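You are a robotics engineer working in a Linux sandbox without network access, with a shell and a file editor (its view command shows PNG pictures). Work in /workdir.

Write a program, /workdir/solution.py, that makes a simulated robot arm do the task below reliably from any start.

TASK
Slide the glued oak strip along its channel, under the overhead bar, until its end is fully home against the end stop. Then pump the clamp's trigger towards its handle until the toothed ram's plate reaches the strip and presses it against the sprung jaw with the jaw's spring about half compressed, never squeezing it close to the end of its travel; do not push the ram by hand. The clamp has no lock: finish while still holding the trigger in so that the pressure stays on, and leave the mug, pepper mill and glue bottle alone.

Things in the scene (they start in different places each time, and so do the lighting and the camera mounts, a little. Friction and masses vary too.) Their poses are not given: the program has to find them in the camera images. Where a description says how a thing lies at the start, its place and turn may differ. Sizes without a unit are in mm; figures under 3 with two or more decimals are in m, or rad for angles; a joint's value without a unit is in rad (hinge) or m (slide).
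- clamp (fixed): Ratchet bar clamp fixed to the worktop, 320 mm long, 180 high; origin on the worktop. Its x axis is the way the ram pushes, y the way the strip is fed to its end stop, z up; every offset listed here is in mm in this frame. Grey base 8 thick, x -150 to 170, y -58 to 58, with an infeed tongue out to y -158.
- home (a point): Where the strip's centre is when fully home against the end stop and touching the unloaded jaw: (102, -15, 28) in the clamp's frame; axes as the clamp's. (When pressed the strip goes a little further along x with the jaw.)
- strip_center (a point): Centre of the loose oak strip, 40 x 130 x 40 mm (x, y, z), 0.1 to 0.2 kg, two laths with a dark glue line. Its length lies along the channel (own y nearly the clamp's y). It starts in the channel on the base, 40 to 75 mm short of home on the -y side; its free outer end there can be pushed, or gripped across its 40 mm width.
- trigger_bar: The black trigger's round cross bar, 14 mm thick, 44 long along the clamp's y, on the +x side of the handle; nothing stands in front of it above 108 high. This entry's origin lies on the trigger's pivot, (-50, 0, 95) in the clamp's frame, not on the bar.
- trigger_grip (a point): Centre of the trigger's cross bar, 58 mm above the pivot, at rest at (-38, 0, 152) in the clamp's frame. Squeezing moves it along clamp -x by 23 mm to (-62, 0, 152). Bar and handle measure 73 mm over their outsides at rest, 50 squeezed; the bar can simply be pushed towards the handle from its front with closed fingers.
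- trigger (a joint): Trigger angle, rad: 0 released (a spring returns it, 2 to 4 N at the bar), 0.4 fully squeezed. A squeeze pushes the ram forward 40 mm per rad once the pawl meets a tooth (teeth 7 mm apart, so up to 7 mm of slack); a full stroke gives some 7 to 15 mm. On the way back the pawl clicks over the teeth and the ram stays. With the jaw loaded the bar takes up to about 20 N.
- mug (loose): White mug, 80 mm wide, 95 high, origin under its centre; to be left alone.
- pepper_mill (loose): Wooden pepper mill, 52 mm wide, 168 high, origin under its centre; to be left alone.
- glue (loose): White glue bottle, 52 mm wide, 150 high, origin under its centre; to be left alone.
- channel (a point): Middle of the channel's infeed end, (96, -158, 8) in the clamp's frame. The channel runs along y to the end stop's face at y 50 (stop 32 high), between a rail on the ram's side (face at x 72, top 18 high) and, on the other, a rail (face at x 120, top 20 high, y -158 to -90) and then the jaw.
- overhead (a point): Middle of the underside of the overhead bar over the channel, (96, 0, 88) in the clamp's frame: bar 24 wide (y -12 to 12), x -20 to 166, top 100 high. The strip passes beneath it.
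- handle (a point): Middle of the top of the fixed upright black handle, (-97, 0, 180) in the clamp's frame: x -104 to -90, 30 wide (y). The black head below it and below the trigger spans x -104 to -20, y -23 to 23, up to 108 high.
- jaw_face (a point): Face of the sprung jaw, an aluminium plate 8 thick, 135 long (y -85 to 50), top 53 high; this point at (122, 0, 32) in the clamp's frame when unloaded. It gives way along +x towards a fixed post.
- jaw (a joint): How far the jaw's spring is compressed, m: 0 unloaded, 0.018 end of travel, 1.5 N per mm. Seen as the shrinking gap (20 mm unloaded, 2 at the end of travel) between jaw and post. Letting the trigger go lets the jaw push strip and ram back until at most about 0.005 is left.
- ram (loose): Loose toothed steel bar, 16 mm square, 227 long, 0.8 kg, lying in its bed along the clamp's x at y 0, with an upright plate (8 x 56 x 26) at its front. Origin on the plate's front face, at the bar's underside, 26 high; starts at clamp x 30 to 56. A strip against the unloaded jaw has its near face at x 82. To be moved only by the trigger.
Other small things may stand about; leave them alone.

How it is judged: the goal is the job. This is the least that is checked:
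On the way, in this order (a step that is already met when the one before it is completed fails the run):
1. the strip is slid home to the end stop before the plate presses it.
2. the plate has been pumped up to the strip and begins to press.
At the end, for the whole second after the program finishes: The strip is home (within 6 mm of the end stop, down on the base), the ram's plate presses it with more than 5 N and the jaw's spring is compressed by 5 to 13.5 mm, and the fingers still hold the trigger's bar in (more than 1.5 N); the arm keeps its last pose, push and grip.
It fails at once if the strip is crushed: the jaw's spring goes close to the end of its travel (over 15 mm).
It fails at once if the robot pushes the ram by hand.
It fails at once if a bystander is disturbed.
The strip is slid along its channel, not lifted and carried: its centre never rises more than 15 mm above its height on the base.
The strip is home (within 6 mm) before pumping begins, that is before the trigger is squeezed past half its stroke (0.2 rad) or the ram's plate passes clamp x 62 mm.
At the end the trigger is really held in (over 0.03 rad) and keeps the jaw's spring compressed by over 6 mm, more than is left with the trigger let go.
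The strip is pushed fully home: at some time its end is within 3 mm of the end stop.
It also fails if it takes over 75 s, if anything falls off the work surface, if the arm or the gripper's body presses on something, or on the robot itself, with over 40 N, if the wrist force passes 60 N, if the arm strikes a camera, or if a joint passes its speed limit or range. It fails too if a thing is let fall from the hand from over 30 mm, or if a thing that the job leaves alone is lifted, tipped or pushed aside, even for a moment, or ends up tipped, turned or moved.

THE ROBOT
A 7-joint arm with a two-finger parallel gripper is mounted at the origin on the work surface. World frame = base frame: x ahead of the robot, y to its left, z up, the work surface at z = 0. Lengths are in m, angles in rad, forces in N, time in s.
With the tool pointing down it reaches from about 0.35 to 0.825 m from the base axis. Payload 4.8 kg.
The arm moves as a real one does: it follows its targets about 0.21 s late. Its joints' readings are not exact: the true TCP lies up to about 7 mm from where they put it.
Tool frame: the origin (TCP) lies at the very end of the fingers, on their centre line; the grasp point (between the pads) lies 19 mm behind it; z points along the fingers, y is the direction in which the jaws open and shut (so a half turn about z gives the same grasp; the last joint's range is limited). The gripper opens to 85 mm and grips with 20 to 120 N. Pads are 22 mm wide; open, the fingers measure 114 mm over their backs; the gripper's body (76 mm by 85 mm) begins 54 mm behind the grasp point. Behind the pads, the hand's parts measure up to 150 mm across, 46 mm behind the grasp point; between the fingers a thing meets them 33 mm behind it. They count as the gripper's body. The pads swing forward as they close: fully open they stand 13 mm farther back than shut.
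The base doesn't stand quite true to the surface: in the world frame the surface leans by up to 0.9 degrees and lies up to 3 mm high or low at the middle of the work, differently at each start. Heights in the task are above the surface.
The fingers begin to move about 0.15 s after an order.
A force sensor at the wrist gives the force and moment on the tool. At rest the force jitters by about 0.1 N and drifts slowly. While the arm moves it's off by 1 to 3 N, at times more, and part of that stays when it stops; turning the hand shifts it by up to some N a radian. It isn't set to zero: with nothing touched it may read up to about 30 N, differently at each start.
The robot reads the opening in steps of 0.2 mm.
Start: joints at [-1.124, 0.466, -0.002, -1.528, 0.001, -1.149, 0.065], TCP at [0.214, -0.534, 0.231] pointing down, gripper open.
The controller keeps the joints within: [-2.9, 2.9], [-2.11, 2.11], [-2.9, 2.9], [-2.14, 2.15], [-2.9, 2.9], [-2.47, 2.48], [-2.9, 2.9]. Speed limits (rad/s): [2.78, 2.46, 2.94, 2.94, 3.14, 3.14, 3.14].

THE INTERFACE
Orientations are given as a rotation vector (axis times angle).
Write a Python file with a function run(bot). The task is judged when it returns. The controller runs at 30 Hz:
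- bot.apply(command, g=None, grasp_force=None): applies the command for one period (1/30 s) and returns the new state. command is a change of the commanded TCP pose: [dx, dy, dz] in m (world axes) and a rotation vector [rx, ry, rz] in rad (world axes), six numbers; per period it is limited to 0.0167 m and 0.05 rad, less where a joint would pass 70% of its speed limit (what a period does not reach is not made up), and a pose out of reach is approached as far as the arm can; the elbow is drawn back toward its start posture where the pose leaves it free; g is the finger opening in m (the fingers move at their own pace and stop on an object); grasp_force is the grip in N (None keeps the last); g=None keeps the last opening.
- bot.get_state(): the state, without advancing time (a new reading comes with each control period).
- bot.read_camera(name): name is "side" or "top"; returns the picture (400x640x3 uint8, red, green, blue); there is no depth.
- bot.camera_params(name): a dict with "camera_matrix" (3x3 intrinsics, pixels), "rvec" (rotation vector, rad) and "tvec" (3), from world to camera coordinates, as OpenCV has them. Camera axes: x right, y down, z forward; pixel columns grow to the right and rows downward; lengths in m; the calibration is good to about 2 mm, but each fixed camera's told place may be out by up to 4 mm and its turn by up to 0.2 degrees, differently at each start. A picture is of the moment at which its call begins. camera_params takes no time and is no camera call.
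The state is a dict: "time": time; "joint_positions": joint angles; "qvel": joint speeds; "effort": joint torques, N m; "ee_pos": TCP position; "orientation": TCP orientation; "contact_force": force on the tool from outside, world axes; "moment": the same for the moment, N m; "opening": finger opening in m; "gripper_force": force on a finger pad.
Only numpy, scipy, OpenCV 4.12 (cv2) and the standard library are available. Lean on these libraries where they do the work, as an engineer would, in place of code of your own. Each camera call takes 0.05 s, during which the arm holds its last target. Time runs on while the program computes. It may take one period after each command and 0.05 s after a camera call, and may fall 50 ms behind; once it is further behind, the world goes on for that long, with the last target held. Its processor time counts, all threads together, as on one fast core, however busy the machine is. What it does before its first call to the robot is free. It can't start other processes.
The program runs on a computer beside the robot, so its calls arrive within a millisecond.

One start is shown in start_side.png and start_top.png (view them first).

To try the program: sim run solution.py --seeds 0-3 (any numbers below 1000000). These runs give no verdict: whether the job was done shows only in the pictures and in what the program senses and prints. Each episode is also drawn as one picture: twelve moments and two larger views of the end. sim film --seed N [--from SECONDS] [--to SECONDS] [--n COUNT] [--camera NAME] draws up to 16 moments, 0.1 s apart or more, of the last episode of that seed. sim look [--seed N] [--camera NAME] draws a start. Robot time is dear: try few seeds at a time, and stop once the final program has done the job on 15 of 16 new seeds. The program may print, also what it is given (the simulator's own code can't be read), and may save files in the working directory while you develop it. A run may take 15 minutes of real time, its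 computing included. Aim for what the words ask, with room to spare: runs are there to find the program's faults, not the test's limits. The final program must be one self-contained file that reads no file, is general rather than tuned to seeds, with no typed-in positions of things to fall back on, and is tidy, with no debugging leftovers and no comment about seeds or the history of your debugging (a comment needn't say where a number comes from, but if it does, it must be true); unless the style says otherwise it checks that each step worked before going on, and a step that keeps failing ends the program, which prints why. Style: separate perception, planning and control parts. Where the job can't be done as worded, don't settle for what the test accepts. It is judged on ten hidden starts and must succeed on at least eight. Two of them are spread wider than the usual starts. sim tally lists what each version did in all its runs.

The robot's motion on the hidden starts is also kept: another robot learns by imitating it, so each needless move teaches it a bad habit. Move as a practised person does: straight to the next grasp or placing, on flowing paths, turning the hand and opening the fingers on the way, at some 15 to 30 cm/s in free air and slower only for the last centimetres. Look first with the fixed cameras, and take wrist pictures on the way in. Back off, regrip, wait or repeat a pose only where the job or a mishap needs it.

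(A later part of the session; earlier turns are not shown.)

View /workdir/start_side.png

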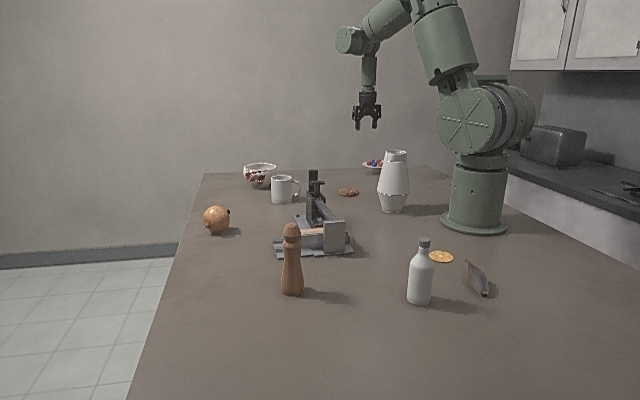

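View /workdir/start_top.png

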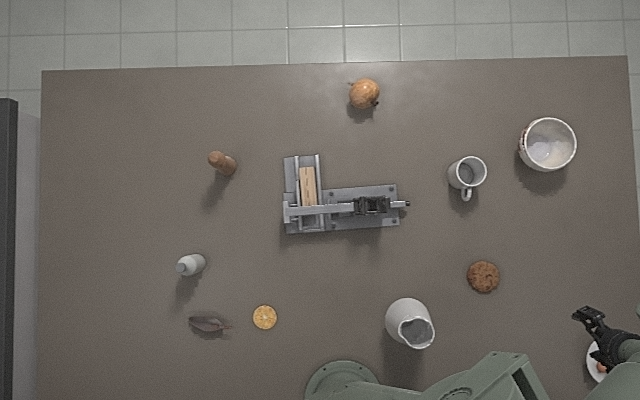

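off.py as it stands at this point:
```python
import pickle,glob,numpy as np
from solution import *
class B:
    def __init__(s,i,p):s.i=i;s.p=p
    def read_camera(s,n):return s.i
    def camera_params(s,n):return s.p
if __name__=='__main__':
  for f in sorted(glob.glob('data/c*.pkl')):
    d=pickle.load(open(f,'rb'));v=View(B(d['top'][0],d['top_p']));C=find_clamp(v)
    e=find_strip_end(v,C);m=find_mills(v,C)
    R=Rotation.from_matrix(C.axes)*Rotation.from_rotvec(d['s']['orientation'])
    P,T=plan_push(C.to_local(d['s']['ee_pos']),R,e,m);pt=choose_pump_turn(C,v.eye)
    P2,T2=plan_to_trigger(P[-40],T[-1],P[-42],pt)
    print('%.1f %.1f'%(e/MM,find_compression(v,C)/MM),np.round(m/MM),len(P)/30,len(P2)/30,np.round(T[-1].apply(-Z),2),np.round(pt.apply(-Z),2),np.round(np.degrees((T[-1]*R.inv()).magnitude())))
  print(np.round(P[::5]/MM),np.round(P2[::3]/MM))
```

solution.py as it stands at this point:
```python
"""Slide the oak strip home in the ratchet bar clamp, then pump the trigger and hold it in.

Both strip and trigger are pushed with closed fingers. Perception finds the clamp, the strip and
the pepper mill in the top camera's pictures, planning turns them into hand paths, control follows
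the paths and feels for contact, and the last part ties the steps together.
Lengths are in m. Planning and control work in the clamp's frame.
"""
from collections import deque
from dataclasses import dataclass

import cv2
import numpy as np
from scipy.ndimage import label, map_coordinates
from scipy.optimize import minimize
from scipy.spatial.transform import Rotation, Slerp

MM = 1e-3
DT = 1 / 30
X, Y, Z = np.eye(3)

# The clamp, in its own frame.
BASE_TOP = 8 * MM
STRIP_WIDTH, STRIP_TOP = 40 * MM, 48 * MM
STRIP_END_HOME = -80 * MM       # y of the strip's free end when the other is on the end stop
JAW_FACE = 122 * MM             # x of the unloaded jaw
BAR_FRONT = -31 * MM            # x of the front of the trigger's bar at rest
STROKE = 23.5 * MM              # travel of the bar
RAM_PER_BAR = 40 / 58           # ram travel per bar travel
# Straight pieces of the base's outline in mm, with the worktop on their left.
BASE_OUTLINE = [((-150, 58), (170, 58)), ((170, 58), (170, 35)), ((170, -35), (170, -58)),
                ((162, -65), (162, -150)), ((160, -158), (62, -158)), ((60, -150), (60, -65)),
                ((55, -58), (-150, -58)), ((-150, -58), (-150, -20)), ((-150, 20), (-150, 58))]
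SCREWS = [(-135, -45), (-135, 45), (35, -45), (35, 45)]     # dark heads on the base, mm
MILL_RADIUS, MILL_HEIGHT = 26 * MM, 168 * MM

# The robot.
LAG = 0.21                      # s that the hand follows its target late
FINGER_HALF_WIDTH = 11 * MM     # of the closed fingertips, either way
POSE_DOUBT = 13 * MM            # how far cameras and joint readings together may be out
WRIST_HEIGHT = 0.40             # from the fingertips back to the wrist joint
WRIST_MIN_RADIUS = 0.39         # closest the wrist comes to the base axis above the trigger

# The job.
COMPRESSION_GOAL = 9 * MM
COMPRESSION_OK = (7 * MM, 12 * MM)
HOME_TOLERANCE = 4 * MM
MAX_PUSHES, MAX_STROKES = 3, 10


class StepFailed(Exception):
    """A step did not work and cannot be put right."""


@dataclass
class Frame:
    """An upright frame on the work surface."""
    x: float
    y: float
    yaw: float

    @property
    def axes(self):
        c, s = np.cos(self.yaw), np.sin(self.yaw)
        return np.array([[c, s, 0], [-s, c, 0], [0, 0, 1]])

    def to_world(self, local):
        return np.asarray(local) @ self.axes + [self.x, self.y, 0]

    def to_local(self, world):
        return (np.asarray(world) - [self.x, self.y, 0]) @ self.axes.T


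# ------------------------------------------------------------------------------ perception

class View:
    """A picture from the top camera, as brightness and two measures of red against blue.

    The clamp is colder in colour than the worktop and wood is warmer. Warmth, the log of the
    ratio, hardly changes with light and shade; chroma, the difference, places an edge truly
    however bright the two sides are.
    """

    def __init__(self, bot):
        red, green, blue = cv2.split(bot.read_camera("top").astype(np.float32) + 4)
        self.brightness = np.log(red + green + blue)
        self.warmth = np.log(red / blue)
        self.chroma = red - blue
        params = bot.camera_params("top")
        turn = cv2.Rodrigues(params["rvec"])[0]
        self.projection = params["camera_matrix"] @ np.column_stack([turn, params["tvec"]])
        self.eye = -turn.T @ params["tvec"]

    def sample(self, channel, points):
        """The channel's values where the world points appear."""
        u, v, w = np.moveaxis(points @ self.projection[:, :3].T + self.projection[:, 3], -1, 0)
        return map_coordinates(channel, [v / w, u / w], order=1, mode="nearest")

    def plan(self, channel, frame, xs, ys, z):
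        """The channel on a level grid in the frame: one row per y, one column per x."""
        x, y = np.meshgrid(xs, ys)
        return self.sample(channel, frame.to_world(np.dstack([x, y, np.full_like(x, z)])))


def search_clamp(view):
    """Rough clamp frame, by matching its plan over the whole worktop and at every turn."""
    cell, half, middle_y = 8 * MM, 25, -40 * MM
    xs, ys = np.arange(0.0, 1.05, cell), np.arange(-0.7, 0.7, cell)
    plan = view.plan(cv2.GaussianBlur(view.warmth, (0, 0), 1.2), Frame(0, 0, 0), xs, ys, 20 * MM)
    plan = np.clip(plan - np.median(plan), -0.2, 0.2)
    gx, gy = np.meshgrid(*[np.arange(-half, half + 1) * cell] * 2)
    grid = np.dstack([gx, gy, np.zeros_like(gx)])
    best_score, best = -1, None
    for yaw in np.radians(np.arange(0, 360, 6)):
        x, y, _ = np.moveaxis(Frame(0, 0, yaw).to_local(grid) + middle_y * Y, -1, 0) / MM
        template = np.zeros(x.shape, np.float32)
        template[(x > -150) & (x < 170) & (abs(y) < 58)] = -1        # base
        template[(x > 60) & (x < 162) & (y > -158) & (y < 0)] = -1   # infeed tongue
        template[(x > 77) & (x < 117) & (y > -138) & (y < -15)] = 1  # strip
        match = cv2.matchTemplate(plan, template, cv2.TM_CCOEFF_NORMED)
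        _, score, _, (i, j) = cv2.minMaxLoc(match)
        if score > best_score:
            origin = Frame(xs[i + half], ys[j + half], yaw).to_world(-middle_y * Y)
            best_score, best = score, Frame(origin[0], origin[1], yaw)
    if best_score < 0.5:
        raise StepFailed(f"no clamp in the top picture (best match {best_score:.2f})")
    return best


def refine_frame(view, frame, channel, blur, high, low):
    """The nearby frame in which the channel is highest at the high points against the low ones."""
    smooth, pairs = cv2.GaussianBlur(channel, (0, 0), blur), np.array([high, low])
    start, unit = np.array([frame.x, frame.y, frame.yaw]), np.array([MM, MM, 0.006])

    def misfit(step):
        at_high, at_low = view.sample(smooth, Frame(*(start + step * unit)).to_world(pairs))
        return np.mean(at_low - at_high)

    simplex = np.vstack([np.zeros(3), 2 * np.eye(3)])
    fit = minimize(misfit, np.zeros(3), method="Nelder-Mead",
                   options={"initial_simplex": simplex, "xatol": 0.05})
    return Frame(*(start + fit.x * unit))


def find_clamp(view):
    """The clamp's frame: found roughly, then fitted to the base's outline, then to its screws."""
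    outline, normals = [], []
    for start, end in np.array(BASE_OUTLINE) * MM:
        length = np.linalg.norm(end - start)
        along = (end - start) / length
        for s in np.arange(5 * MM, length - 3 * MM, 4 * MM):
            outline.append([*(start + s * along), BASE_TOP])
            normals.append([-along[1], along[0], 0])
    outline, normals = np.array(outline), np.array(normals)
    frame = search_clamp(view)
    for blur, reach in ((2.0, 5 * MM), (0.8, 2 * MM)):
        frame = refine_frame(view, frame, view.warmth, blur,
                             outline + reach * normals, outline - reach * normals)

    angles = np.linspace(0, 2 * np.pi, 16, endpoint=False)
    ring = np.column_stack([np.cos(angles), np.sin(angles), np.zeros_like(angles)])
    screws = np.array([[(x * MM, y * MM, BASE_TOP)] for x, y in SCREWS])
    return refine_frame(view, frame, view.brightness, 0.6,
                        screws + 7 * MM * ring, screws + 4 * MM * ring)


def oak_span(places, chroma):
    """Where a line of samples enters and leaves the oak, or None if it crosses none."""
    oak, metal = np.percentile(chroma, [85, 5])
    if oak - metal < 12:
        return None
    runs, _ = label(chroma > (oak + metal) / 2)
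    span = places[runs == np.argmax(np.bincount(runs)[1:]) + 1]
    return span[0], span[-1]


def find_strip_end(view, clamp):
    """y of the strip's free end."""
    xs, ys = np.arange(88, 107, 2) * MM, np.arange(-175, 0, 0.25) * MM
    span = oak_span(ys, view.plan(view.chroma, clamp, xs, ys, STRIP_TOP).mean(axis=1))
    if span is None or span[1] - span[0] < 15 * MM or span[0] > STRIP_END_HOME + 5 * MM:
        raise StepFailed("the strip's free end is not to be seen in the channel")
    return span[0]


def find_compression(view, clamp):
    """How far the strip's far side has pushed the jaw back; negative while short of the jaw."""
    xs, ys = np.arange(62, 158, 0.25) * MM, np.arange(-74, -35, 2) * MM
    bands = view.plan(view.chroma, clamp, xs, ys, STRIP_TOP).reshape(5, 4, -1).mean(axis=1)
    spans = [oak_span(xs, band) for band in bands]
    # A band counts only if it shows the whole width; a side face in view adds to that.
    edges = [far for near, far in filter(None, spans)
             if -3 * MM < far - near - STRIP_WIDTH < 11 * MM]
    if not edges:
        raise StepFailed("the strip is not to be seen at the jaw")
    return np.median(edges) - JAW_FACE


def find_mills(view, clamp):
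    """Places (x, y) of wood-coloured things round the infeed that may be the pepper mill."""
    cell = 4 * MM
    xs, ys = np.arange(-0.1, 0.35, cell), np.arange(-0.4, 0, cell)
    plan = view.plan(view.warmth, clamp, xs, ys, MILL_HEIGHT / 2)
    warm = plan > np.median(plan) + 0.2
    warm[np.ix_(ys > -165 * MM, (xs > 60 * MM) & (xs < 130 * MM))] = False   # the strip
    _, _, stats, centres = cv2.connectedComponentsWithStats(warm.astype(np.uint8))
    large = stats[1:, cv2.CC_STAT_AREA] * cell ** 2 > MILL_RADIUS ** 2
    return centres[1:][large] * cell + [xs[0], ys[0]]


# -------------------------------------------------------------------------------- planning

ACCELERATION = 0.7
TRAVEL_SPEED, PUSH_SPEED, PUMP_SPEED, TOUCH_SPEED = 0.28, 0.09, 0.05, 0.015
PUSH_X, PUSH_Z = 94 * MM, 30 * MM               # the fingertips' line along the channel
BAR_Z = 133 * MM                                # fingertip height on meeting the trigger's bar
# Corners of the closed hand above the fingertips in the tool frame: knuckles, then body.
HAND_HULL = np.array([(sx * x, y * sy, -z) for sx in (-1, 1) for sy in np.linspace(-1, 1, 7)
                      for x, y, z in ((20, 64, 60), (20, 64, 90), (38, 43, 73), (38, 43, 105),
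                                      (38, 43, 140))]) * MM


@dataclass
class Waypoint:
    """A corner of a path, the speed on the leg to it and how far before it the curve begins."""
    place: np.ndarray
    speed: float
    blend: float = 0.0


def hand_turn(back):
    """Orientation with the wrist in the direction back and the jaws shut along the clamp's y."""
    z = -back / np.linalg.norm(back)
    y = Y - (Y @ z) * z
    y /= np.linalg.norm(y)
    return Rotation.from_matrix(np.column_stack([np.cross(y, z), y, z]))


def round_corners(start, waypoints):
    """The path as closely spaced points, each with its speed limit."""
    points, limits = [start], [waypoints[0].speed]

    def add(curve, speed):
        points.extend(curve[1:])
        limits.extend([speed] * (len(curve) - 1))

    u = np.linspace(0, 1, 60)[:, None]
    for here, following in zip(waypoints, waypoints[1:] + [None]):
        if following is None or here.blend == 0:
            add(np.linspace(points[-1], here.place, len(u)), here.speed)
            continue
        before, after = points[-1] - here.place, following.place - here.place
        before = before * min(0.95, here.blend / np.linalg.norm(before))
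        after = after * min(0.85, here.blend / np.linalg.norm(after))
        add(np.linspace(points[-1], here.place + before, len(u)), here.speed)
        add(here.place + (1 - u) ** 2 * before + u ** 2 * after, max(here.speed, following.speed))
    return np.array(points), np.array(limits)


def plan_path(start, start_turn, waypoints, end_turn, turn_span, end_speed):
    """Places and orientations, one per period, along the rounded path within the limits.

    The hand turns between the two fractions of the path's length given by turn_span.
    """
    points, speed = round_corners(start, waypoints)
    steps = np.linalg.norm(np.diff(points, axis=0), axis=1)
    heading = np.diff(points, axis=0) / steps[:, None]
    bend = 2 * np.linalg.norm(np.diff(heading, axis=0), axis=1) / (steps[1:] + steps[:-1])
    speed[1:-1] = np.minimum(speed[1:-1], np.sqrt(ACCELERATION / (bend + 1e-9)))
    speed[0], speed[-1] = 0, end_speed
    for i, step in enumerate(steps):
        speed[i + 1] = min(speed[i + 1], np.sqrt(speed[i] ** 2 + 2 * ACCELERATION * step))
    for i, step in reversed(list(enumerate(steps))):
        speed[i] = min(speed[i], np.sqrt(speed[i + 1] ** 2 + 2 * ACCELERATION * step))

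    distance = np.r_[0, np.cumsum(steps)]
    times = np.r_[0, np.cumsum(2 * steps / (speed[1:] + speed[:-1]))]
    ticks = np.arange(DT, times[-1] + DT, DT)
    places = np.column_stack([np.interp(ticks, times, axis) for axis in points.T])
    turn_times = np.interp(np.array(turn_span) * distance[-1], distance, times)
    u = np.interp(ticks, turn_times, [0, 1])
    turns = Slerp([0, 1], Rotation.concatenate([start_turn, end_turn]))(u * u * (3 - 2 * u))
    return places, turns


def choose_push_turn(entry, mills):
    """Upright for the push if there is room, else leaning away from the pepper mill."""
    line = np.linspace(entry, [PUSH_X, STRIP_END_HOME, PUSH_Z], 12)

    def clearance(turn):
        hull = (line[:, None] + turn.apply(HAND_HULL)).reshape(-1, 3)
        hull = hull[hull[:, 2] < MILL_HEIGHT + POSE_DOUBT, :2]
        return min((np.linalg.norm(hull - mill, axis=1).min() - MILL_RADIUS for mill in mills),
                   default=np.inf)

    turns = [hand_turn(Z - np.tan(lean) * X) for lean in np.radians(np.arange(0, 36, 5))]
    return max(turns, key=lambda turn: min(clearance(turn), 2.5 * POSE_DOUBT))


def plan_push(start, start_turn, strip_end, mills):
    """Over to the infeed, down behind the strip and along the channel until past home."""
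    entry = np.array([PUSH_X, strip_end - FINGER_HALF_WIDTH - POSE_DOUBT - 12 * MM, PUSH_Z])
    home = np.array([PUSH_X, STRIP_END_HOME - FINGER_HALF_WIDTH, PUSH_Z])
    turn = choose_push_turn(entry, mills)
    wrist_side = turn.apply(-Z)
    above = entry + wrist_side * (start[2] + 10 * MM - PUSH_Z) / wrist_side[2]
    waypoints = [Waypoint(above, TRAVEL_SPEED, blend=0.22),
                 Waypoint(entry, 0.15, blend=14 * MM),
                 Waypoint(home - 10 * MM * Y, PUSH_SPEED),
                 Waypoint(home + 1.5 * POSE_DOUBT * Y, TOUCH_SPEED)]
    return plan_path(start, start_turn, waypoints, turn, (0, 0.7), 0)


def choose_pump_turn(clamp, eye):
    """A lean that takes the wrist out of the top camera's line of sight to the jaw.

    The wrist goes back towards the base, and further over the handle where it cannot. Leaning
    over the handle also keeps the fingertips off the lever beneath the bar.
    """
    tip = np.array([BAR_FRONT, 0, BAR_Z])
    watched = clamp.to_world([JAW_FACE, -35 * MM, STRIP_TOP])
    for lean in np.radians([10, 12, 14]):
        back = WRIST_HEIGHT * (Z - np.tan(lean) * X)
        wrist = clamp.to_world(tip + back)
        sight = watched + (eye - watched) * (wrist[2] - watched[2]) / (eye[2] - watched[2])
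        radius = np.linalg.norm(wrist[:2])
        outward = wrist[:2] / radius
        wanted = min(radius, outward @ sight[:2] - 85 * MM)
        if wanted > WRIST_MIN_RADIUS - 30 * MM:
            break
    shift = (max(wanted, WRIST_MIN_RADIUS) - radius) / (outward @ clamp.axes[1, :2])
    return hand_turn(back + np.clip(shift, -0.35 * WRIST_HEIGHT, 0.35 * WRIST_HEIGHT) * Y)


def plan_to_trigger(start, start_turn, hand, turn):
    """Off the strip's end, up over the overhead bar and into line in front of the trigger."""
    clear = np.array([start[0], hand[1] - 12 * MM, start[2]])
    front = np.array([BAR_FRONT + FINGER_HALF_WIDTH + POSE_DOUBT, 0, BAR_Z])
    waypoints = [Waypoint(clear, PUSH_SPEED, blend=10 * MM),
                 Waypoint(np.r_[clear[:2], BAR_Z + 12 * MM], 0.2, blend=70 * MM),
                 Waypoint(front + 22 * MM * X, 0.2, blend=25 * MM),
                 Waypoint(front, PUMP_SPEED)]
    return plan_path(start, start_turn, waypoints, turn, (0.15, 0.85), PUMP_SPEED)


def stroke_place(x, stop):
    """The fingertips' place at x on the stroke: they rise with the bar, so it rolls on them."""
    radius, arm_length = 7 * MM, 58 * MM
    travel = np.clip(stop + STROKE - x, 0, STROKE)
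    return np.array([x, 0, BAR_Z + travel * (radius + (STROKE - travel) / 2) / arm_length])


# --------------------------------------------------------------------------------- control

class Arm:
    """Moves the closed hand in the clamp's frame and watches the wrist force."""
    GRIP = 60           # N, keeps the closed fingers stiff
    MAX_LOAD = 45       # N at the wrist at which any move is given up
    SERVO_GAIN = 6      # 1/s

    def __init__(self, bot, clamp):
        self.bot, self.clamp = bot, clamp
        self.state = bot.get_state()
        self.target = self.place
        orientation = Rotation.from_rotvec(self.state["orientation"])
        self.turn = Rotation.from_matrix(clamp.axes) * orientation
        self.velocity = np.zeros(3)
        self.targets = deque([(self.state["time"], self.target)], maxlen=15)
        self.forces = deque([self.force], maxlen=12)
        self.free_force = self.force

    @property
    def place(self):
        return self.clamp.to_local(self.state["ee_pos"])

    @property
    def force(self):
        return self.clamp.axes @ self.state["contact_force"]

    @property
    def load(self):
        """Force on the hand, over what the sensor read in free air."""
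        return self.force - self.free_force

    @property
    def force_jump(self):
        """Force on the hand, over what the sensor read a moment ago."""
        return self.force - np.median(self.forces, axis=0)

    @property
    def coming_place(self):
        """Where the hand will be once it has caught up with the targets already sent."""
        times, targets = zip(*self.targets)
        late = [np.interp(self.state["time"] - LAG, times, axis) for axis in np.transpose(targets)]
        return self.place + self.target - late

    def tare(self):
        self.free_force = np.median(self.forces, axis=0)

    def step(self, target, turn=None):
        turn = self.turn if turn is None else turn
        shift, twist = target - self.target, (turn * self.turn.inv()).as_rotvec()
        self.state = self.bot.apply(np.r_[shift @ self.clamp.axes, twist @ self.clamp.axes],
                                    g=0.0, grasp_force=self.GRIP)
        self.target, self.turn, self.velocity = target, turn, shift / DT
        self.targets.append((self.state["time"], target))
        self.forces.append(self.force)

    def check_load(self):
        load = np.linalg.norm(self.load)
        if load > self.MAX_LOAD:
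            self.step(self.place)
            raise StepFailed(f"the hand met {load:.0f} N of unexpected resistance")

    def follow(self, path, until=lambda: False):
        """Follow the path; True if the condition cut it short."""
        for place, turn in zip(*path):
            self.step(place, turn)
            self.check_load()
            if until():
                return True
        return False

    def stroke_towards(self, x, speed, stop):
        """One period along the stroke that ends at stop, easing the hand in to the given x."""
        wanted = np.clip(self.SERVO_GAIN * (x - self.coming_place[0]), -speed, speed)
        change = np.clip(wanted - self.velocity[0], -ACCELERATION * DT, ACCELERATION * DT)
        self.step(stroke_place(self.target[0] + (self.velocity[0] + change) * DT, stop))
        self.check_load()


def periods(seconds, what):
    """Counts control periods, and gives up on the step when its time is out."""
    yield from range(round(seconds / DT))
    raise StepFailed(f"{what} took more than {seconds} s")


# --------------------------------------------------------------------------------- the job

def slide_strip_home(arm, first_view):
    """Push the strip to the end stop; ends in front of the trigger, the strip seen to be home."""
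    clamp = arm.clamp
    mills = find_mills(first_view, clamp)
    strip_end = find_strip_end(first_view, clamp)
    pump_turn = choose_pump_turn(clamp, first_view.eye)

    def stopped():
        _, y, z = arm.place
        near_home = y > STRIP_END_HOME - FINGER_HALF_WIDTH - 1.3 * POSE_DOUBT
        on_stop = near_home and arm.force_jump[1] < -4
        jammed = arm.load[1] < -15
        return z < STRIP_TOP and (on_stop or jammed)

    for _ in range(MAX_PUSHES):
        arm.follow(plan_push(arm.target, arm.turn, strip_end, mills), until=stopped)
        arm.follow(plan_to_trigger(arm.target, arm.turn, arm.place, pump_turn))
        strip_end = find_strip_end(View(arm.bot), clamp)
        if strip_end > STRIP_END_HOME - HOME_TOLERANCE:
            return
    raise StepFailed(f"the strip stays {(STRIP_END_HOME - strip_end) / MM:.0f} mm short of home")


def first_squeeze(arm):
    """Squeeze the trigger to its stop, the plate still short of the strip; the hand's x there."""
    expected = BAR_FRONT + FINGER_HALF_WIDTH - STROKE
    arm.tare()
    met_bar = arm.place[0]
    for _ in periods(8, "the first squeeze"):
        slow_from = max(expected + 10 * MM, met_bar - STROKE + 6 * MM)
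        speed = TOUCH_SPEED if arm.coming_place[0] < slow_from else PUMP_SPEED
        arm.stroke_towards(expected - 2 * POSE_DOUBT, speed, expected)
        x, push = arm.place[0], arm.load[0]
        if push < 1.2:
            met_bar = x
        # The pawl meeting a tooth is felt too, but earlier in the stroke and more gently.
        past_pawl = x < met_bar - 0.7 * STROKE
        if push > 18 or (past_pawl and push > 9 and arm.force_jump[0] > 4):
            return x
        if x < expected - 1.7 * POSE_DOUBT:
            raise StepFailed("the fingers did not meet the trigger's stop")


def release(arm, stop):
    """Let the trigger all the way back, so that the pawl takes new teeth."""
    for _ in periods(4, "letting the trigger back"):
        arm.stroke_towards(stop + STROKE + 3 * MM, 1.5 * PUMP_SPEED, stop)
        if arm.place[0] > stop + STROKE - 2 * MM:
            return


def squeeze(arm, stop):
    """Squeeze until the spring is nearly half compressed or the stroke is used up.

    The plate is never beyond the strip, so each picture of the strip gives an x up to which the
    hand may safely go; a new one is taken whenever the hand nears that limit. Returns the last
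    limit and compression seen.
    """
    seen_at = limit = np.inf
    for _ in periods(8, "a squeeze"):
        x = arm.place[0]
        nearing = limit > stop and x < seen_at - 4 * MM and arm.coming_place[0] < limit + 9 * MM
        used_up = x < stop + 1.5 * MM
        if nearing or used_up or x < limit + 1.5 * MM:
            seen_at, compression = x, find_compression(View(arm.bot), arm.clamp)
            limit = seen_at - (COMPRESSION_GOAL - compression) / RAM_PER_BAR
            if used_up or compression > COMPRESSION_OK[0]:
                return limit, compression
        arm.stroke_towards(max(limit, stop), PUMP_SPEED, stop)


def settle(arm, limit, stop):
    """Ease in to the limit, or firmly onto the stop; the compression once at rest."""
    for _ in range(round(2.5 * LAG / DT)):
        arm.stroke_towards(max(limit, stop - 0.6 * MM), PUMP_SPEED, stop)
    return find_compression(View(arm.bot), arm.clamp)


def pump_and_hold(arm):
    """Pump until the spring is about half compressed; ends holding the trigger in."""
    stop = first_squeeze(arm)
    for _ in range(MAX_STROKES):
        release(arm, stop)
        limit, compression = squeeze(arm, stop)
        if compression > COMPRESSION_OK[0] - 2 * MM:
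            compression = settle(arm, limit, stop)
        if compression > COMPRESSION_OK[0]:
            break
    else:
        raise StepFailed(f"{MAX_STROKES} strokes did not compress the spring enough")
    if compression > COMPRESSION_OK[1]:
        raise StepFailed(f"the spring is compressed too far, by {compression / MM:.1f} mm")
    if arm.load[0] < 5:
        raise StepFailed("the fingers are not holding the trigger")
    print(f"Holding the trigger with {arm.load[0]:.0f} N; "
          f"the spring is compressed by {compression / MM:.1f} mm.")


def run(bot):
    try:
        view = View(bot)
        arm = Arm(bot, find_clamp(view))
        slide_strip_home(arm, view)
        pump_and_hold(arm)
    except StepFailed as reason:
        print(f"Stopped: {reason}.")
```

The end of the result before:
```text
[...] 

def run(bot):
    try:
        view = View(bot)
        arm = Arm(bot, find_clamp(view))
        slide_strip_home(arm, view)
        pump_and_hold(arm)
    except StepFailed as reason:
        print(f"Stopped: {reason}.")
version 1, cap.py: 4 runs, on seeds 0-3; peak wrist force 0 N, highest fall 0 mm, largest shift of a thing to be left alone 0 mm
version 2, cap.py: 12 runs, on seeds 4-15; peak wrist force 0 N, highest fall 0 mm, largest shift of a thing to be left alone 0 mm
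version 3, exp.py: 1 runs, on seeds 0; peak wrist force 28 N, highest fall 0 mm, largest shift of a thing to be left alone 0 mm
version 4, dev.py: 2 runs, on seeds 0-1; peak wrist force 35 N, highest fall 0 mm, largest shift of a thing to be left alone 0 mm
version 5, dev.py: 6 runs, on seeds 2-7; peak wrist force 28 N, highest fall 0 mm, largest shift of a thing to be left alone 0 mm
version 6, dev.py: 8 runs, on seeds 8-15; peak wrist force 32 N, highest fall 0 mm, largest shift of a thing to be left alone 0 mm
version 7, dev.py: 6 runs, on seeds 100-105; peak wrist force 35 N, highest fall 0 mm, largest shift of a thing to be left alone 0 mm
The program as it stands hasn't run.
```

```bash
cd /workdir; cat > h.py <<'E'
from off import *
for f in sorted(glob.glob('logs/*.pk')):
    L,pics,p,ev,T=pickle.load(open(f,'rb'));v=View(B(pics[0][2],p));C=find_clamp(v);e=find_strip_end(v,C)
    xs=np.arange(88,107,2)*MM;ys=np.arange(e+8*MM,-24*MM,MM)
    c=v.plan(v.chroma,C,xs,ys,.048).mean(1);w=v.plan(v.warmth,C,xs,ys,.048).mean(1)
    yt=np.arange(-180,-168)*MM
    print('%.0f chroma %.0f-%.0f table %.0f | warmth %.2f-%.2f table %.2f'%(e/MM,c.min(),c.max(),v.plan(v.chroma,C,xs,yt,.048).mean(),w.min(),w.max(),v.plan(v.warmth,C,xs,yt,.048).mean()))
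E
python3 h.py
```

```text
-139 chroma 33-58 table 17 | warmth 0.31-0.37 table 0.15
-123 chroma 31-52 table 16 | warmth 0.31-0.39 table 0.15
-140 chroma 34-38 table 12 | warmth 0.34-0.38 table 0.15
-138 chroma 49-53 table 16 | warmth 0.29-0.33 table 0.14
-140 chroma 28-47 table 15 | warmth 0.25-0.39 table 0.13
-129 chroma 47-55 table 16 | warmth 0.32-0.36 table 0.14
-133 chroma 34-53 table 16 | warmth 0.28-0.34 table 0.14
-125 chroma 49-56 table 15 | warmth 0.34-0.40 table 0.12
-121 chroma 38-53 table 16 | warmth 0.31-0.38 table 0.15
-152 chroma 26-55 table 13 | warmth 0.30-0.40 table 0.14
-140 chroma 37-50 table 13 | warmth 0.31-0.34 table 0.14
-122 chroma 44-54 table 18 | warmth 0.31-0.38 table 0.16
-147 chroma 39-44 table 16 | warmth 0.29-0.33 table 0.14
-122 chroma 42-48 table 14 | warmth 0.29-0.33 table 0.12
-136 chroma 43-46 table 15 | warmth 0.31-0.36 table 0.13
-151 chroma 31-41 table 14 | warmth 0.23-0.32 table 0.12
-122 chroma 39-54 table 18 | warmth 0.30-0.35 table 0.14
-139 chroma 44-49 table 16 | warmth 0.29-0.33 table 0.14
-151 chroma 34-63 table 16 | warmth 0.28-0.37 table 0.17
-134 chroma 27-48 table 16 | warmth 0.27-0.35 table 0.14
-128 chroma 43-52 table 17 | warmth 0.28-0.32 table 0.13
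-149 chroma 45-55 table 14 | warmth 0.30-0.35 table 0.11
```

```bash
cd /workdir; cp solution.py old.py; python3 - <<'E'
s=open('solution.py').read()
def rep(a,b):
    global s
    assert s.count(a)==1,a
    s=s.replace(a,b)
a=s.index("def oak_span");b=s.index("def find_mills")
s=s[:a]+'''def oak_span(places, warmth, chroma):
    """Where a line of samples enters and leaves the oak, or None if it crosses none.

    Warmth tells what is oak; each edge is then put where the chroma is half way across it.
    """
    spacing = places[1] - places[0]
    warmth = gaussian_filter1d(warmth, 2 * MM / spacing)
    runs, count = label(warmth > warmth.min() + 0.19)
    if count == 0:
        return None
    span = places[runs == np.argmax(np.bincount(runs)[1:]) + 1]

    def edge(rough, outward):
        across = np.interp(rough + outward * np.linspace(-10 * MM, 10 * MM, 81), places, chroma)
        inside = np.mean(across > (across[0] + across[-1]) / 2)
        return rough + outward * (inside - 0.5) * 20 * MM

    return edge(span[0], -1), edge(span[-1], 1)


def find_strip_end(view, clamp):
    """y of the strip's free end."""
    xs, ys = np.arange(88, 107, 2) * MM, np.arange(-168, 0, 0.25) * MM
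    span = oak_span(ys, *(view.plan(channel, clamp, xs, ys, STRIP_TOP).mean(axis=1)
                          for channel in (view.warmth, view.chroma)))
    if span is None or span[1] - span[0] < 15 * MM or span[0] > STRIP_END_HOME + 5 * MM:
        raise StepFailed("the strip's free end is not to be seen in the channel")
    return span[0]


def find_compression(view, clamp):
    """How far the strip's far side has pushed the jaw back; negative while short of the jaw."""
    xs, ys = np.arange(62, 158, 0.25) * MM, np.arange(-74, -35, 2) * MM
    bands = [view.plan(channel, clamp, xs, ys, STRIP_TOP).reshape(5, 4, -1).mean(axis=1)
             for channel in (view.warmth, view.chroma)]
    spans = [oak_span(xs, warmth, chroma) for warmth, chroma in zip(*bands)]
    # A band counts only if it shows the whole width; a side face in view adds to that.
    edges = [far for near, far in filter(None, spans)
             if -4 * MM < far - near - STRIP_WIDTH < 11 * MM]
    if not edges:
        raise StepFailed("the strip is not to be seen at the jaw")
    return np.median(edges) - JAW_FACE


'''+s[b:]
rep("import label,","import gaussian_filter1d, label,")
rep('''chroma, the difference, places an edge truly
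    however bright the two sides are.''','''chroma, the difference, is smoother and so
    better for placing an edge.''')
rep("# Corners of the closed hand above the fingertips in the tool frame","# Points on the outside of the closed hand, in the tool frame")
rep("ACCELERATION = 0.7\n","ACCELERATION = 0.7                              # m/s^2; the speeds are in m/s\n")
rep('''"""Follow the path; True if the condition cut it short."""''','''"""Follow the path to its end, or until the condition is met."""''')
rep('''                return True
        return False
''','''                return
''')
open('solution.py','w').write(s)
E
cat > h.py <<'E'
from off import *
import old,re
exec(re.search(r'def jawline.*?-126\n',open('an.py').read(),re.S).group(0))
dd=[];n=0
for f in sorted(glob.glob('logs/*.pk')):
    L,pics,p,ev,T=pickle.load(open(f,'rb'));V=[View(B(q[2],p)) for q in pics];C=find_clamp(V[0])
    c=np.array([[find_compression(v,C),old.find_compression(v,C)] for v in V[2:]])/MM;n+=len(c)
    tr=jawline(V[0],C,pics[-1][2],c[-1,1])-jawline(V[0],C,pics[0][2]);dd.append(c[-1]-tr)
    print(*['%.1f/%.1f'%(find_strip_end(v,C)/MM,old.find_strip_end(v,C)/MM) for v in V[:2]],c[-1].round(1),'jaw %.1f'%tr,'maxdiff %.1f'%abs(c[:,0]-c[:,1]).max())
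print(n,np.mean(dd,0),np.std(dd,0))
E
python3 h.py
```

```text
-139.2/-139.0 -81.4/-81.0 [10.1  9.8] jaw 10.0 maxdiff 1.2
-124.2/-123.2 -81.7/-81.5 [10.4  9.8] jaw 10.5 maxdiff 0.9
-140.4/-140.0 -80.7/-81.5 [8.1 8. ] jaw 7.5 maxdiff 1.2
-138.6/-138.0 -79.4/-79.5 [7.4 7.5] jaw 7.2 maxdiff 1.7
-139.6/-140.0 -80.9/-80.2 [8.4 8.3] jaw 9.4 maxdiff 1.7
-129.9/-129.2 -80.9/-80.5 [8.4 8. ] jaw 8.6 maxdiff 1.2
-133.4/-132.8 -80.6/-81.0 [7.9 8.3] jaw 8.0 maxdiff 0.4
-125.1/-124.8 -81.4/-81.2 [9.4 9. ] jaw 9.8 maxdiff 1.4
-121.9/-121.2 -80.2/-79.5 [9.6 9.5] jaw 9.6 maxdiff 0.7
-153.0/-151.8 -81.9/-82.0 [9.1 9. ] jaw 8.9 maxdiff 0.9
-141.4/-140.5 -80.9/-80.8 [7.6 7.8] jaw 7.8 maxdiff 0.9
-123.1/-122.5 -81.4/-80.5 [9.1 9. ] jaw 7.9 maxdiff 0.9
-146.2/-147.2 -80.1/-80.5 [8.9 9. ] jaw 9.7 maxdiff 0.7
-122.4/-122.2 -81.1/-81.0 [9.9 9.5] jaw 10.2 maxdiff 1.2
-136.6/-136.2 -81.4/-81.5 [9.1 9. ] jaw 9.4 maxdiff 1.2
-149.1/-151.2 -80.6/-80.8 [9.1 9.5] jaw 9.9 maxdiff 0.9
-122.1/-122.0 -79.4/-79.5 [9.4 9.8] jaw 9.1 maxdiff 0.7
-139.4/-139.2 -81.4/-81.5 [9.1 9. ] jaw 11.2 maxdiff 1.4
-152.2/-150.8 -80.7/-81.2 [7.6 7.5] jaw 8.0 maxdiff 0.9
-134.9/-134.5 -81.4/-81.8 [7.9 7.8] jaw 8.1 maxdiff 0.1
-128.4/-127.8 -80.6/-81.2 [9.1 9. ] jaw 10.6 maxdiff 0.9
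-147.9/-148.8 -81.4/-81.5 [9.6 9.3] jaw 9.2 maxdiff 1.9
247 [-0.24520202 -0.35      ] [0.69601314 0.73097071]
```

```bash
cd /workdir; cat solution.py tail.txt > dev.py; cat >> dev.py <<'E'
_pp=plan_push;_n=[0]
def plan_push(*a):
    P,T=_pp(*a);_n[0]+=1
    if _n[0]==1:
        k=np.flatnonzero((P[:,2]<.04)&(P[:,1]>-.106))[0];return P[:k],T[:k]
    return P,T
E
sim run dev.py --seeds 106; python3 an.py 1
```

```text
seed 106: ran (19.82 s)
  peaks (forces smoothed over 0.04 s; joint_speed as a share of its limit): {'wrist_N': 25.77, 'joint_speed': 0.43}
  printed:
    Holding the trigger with 18 N; the spring is compressed by 7.1 mm.
    [0.05065014 0.55018899 1.24649833]
seed 106 drawn, picture: /workdir/pics/film_40_106.png
1 run

 logs/r1799220182366773543.pk [ 0.428 -0.122 88.995] T 17.5 qmax [1.12 0.74 0.09 2.09 0.58 1.15 1.65]
mill@0.05:[[50.9, -383.4]] end@0.05:-149.9 end@6.03:-101.6 end@10.32:-80.4 sque@11.48:-41.3 comp@12.2:-4.1 comp@12.75:-4.1 comp@13.23:-4.1 comp@13.92:-4.1 comp@14.47:-4.1 comp@14.98:-3.3 comp@15.67:-3.1 comp@16.22:-2.6 comp@16.3:-0.6 comp@16.88:6.6 comp@17.47:7.1
home y -89.4 F -11.6 | final c 7.1 jawline 7.9 (start -0.2) end -80.4 x -41.4 (T: -41.4) F [20.2  2.4 11. ]
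   tool force [-22.2   1.5  -5.8] contact z mm 177.2 lean [-0.24  0.28  0.93]
```

```bash
cd /workdir; sim run solution.py --seeds 200-207 | grep -v -e drawn -e printed:
```

```text
seed 200: ran (16.48 s, 0.07 s of it while the program computed)
  peaks (forces smoothed over 0.04 s; joint_speed as a share of its limit): {'wrist_N': 26.7, 'joint_speed': 0.29}
    Holding the trigger with 17 N; the spring is compressed by 8.6 mm.
seed 201: ran (13.83 s, 0.07 s of it while the program computed)
  peaks (forces smoothed over 0.04 s; joint_speed as a share of its limit): {'wrist_N': 19.39, 'joint_speed': 0.35}
    Holding the trigger with 19 N; the spring is compressed by 8.6 mm.
seed 202: ran (15.72 s, 0.07 s of it while the program computed)
  peaks (forces smoothed over 0.04 s; joint_speed as a share of its limit): {'wrist_N': 30.15, 'joint_speed': 0.25}
    Holding the trigger with 23 N; the spring is compressed by 8.4 mm.
seed 203: ran (13.85 s, 0.05 s of it while the program computed)
  peaks (forces smoothed over 0.04 s; joint_speed as a share of its limit): {'wrist_N': 24.12, 'joint_speed': 0.28}
    Holding the trigger with 15 N; the spring is compressed by 8.4 mm.
seed 204: ran (13.73 s)
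  peaks (forces smoothed over 0.04 s; joint_speed as a share of its limit): {'wrist_N': 26.09, 'joint_speed': 0.3}
    Holding the trigger with 16 N; the spring is compressed by 8.9 mm.
seed 205: ran (15.12 s)
  peaks (forces smoothed over 0.04 s; joint_speed as a share of its limit): {'wrist_N': 29.9, 'joint_speed': 0.41}
    Holding the trigger with 17 N; the spring is compressed by 8.9 mm.
seed 206: ran (16.3 s)
  peaks (forces smoothed over 0.04 s; joint_speed as a share of its limit): {'wrist_N': 34.55, 'joint_speed': 0.27}
    Holding the trigger with 19 N; the spring is compressed by 8.6 mm.
seed 207: ran (13.9 s)
  peaks (forces smoothed over 0.04 s; joint_speed as a share of its limit): {'wrist_N': 25.64, 'joint_speed': 0.28}
    Holding the trigger with 16 N; the spring is compressed by 8.4 mm.
8 run
```

```bash
cd /workdir; sim run solution.py --seeds 208-215 | grep -v -e drawn -e printed:; sim tally | tail -3; python3 - <<'E'
import cv2,glob,numpy as np
o=[]
for s in range(200,216):
    i=cv2.imread(sorted(glob.glob(f'pics/film_*_{s}.png'))[-1])
    o.append(np.hstack([i[810:1030,170:420],i[810:1030,790:1020]]))
cv2.imwrite('t.png',np.vstack([np.hstack(o[i:i+4]) for i in range(0,16,4)]))
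E
```

View /workdir/t.png

```text
seed 208: ran (17.35 s)
  peaks (forces smoothed over 0.04 s; joint_speed as a share of its limit): {'wrist_N': 23.41, 'joint_speed': 0.31}
    Holding the trigger with 18 N; the spring is compressed by 8.9 mm.
seed 209: ran (15.63 s)
  peaks (forces smoothed over 0.04 s; joint_speed as a share of its limit): {'wrist_N': 25.47, 'joint_speed': 0.29}
    Holding the trigger with 14 N; the spring is compressed by 8.4 mm.
seed 210: ran (13.3 s)
  peaks (forces smoothed over 0.04 s; joint_speed as a share of its limit): {'wrist_N': 25.61, 'joint_speed': 0.38}
    Holding the trigger with 14 N; the spring is compressed by 8.6 mm.
seed 211: ran (14.65 s)
  peaks (forces smoothed over 0.04 s; joint_speed as a share of its limit): {'wrist_N': 22.51, 'joint_speed': 0.37}
    Holding the trigger with 17 N; the spring is compressed by 7.1 mm.
seed 212: ran (15.73 s)
  peaks (forces smoothed over 0.04 s; joint_speed as a share of its limit): {'wrist_N': 21.67, 'joint_speed': 0.34}
    Holding the trigger with 13 N; the spring is compressed by 8.6 mm.
seed 213: ran (14.98 s)
  peaks (forces smoothed over 0.04 s; joint_speed as a share of its limit): {'wrist_N': 20.2, 'joint_speed': 0.32}
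    Holding the trigger with 13 N; the spring is compressed by 8.6 mm.
seed 214: ran (15.15 s)
  peaks (forces smoothed over 0.04 s; joint_speed as a share of its limit): {'wrist_N': 23.5, 'joint_speed': 0.29}
    Holding the trigger with 17 N; the spring is compressed by 8.6 mm.
seed 215: ran (14.03 s)
  peaks (forces smoothed over 0.04 s; joint_speed as a share of its limit): {'wrist_N': 24.34, 'joint_speed': 0.39}
    Holding the trigger with 13 N; the spring is compressed by 8.6 mm.
8 run
version 7, dev.py: 6 runs, on seeds 100-105; peak wrist force 35 N, highest fall 0 mm, largest shift of a thing to be left alone 0 mm
version 8, dev.py: 1 runs, on seeds 106; peak wrist force 26 N, highest fall 0 mm, largest shift of a thing to be left alone 0 mm
version 9, solution.py as it stands: 16 runs, on seeds 200-215; peak wrist force 34 N, highest fall 0 mm, largest shift of a thing to be left alone 0 mm
```

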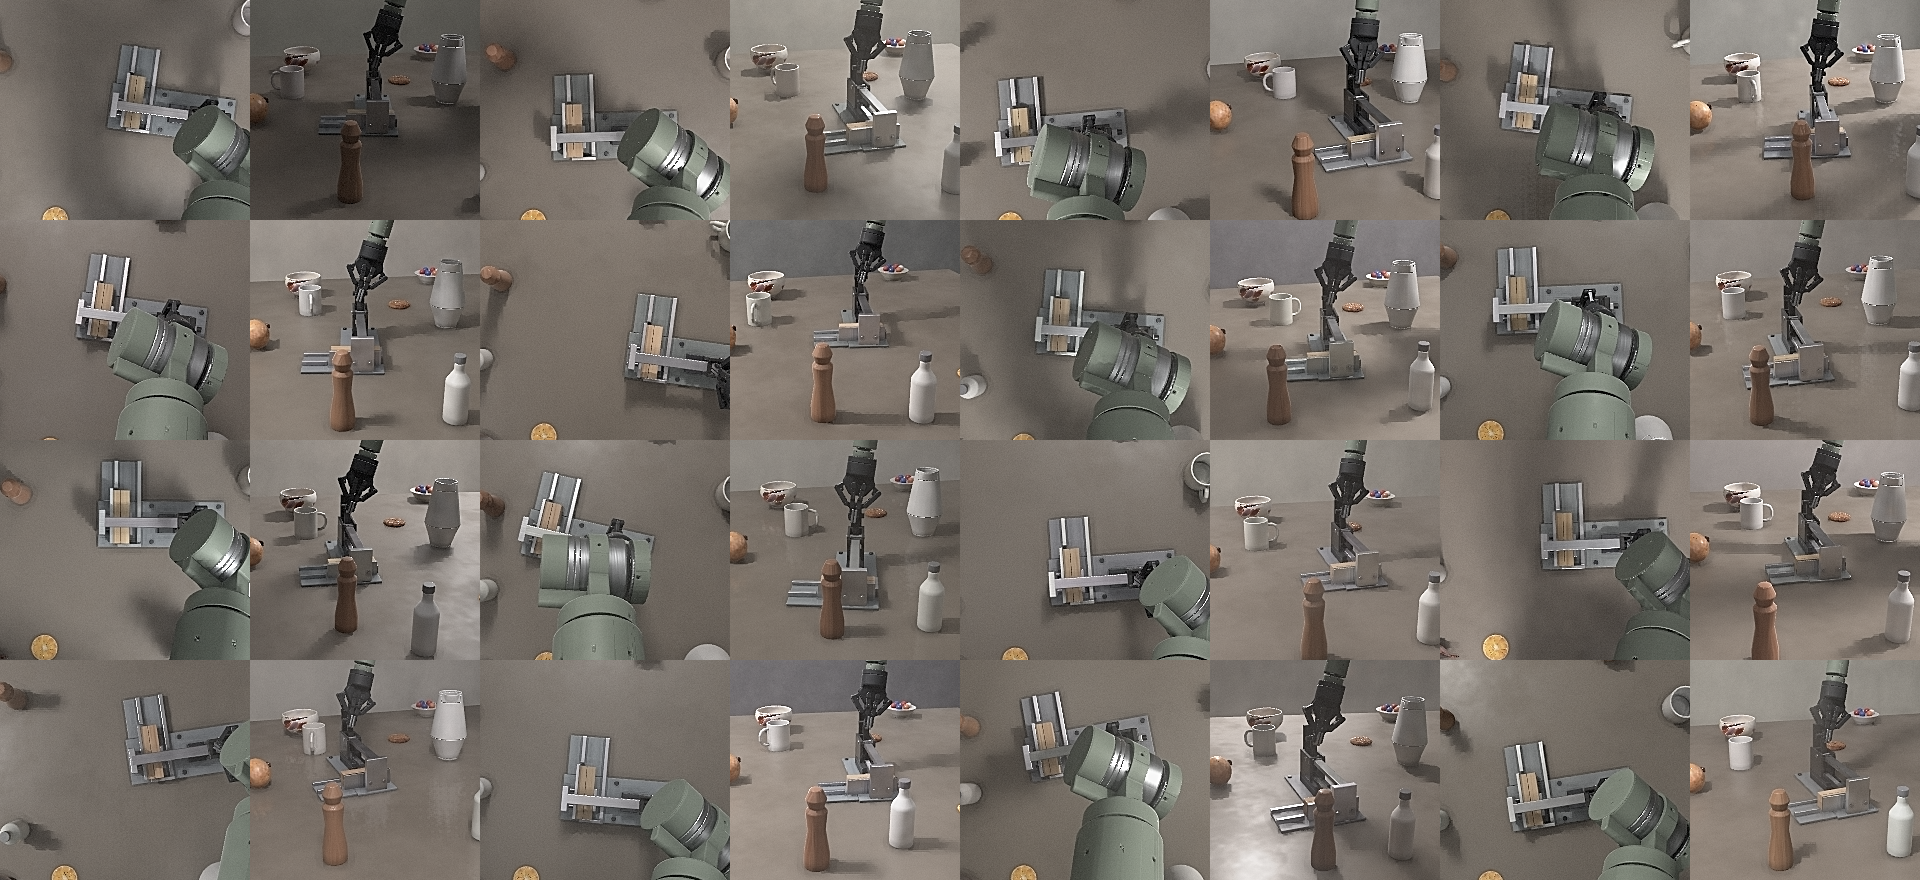

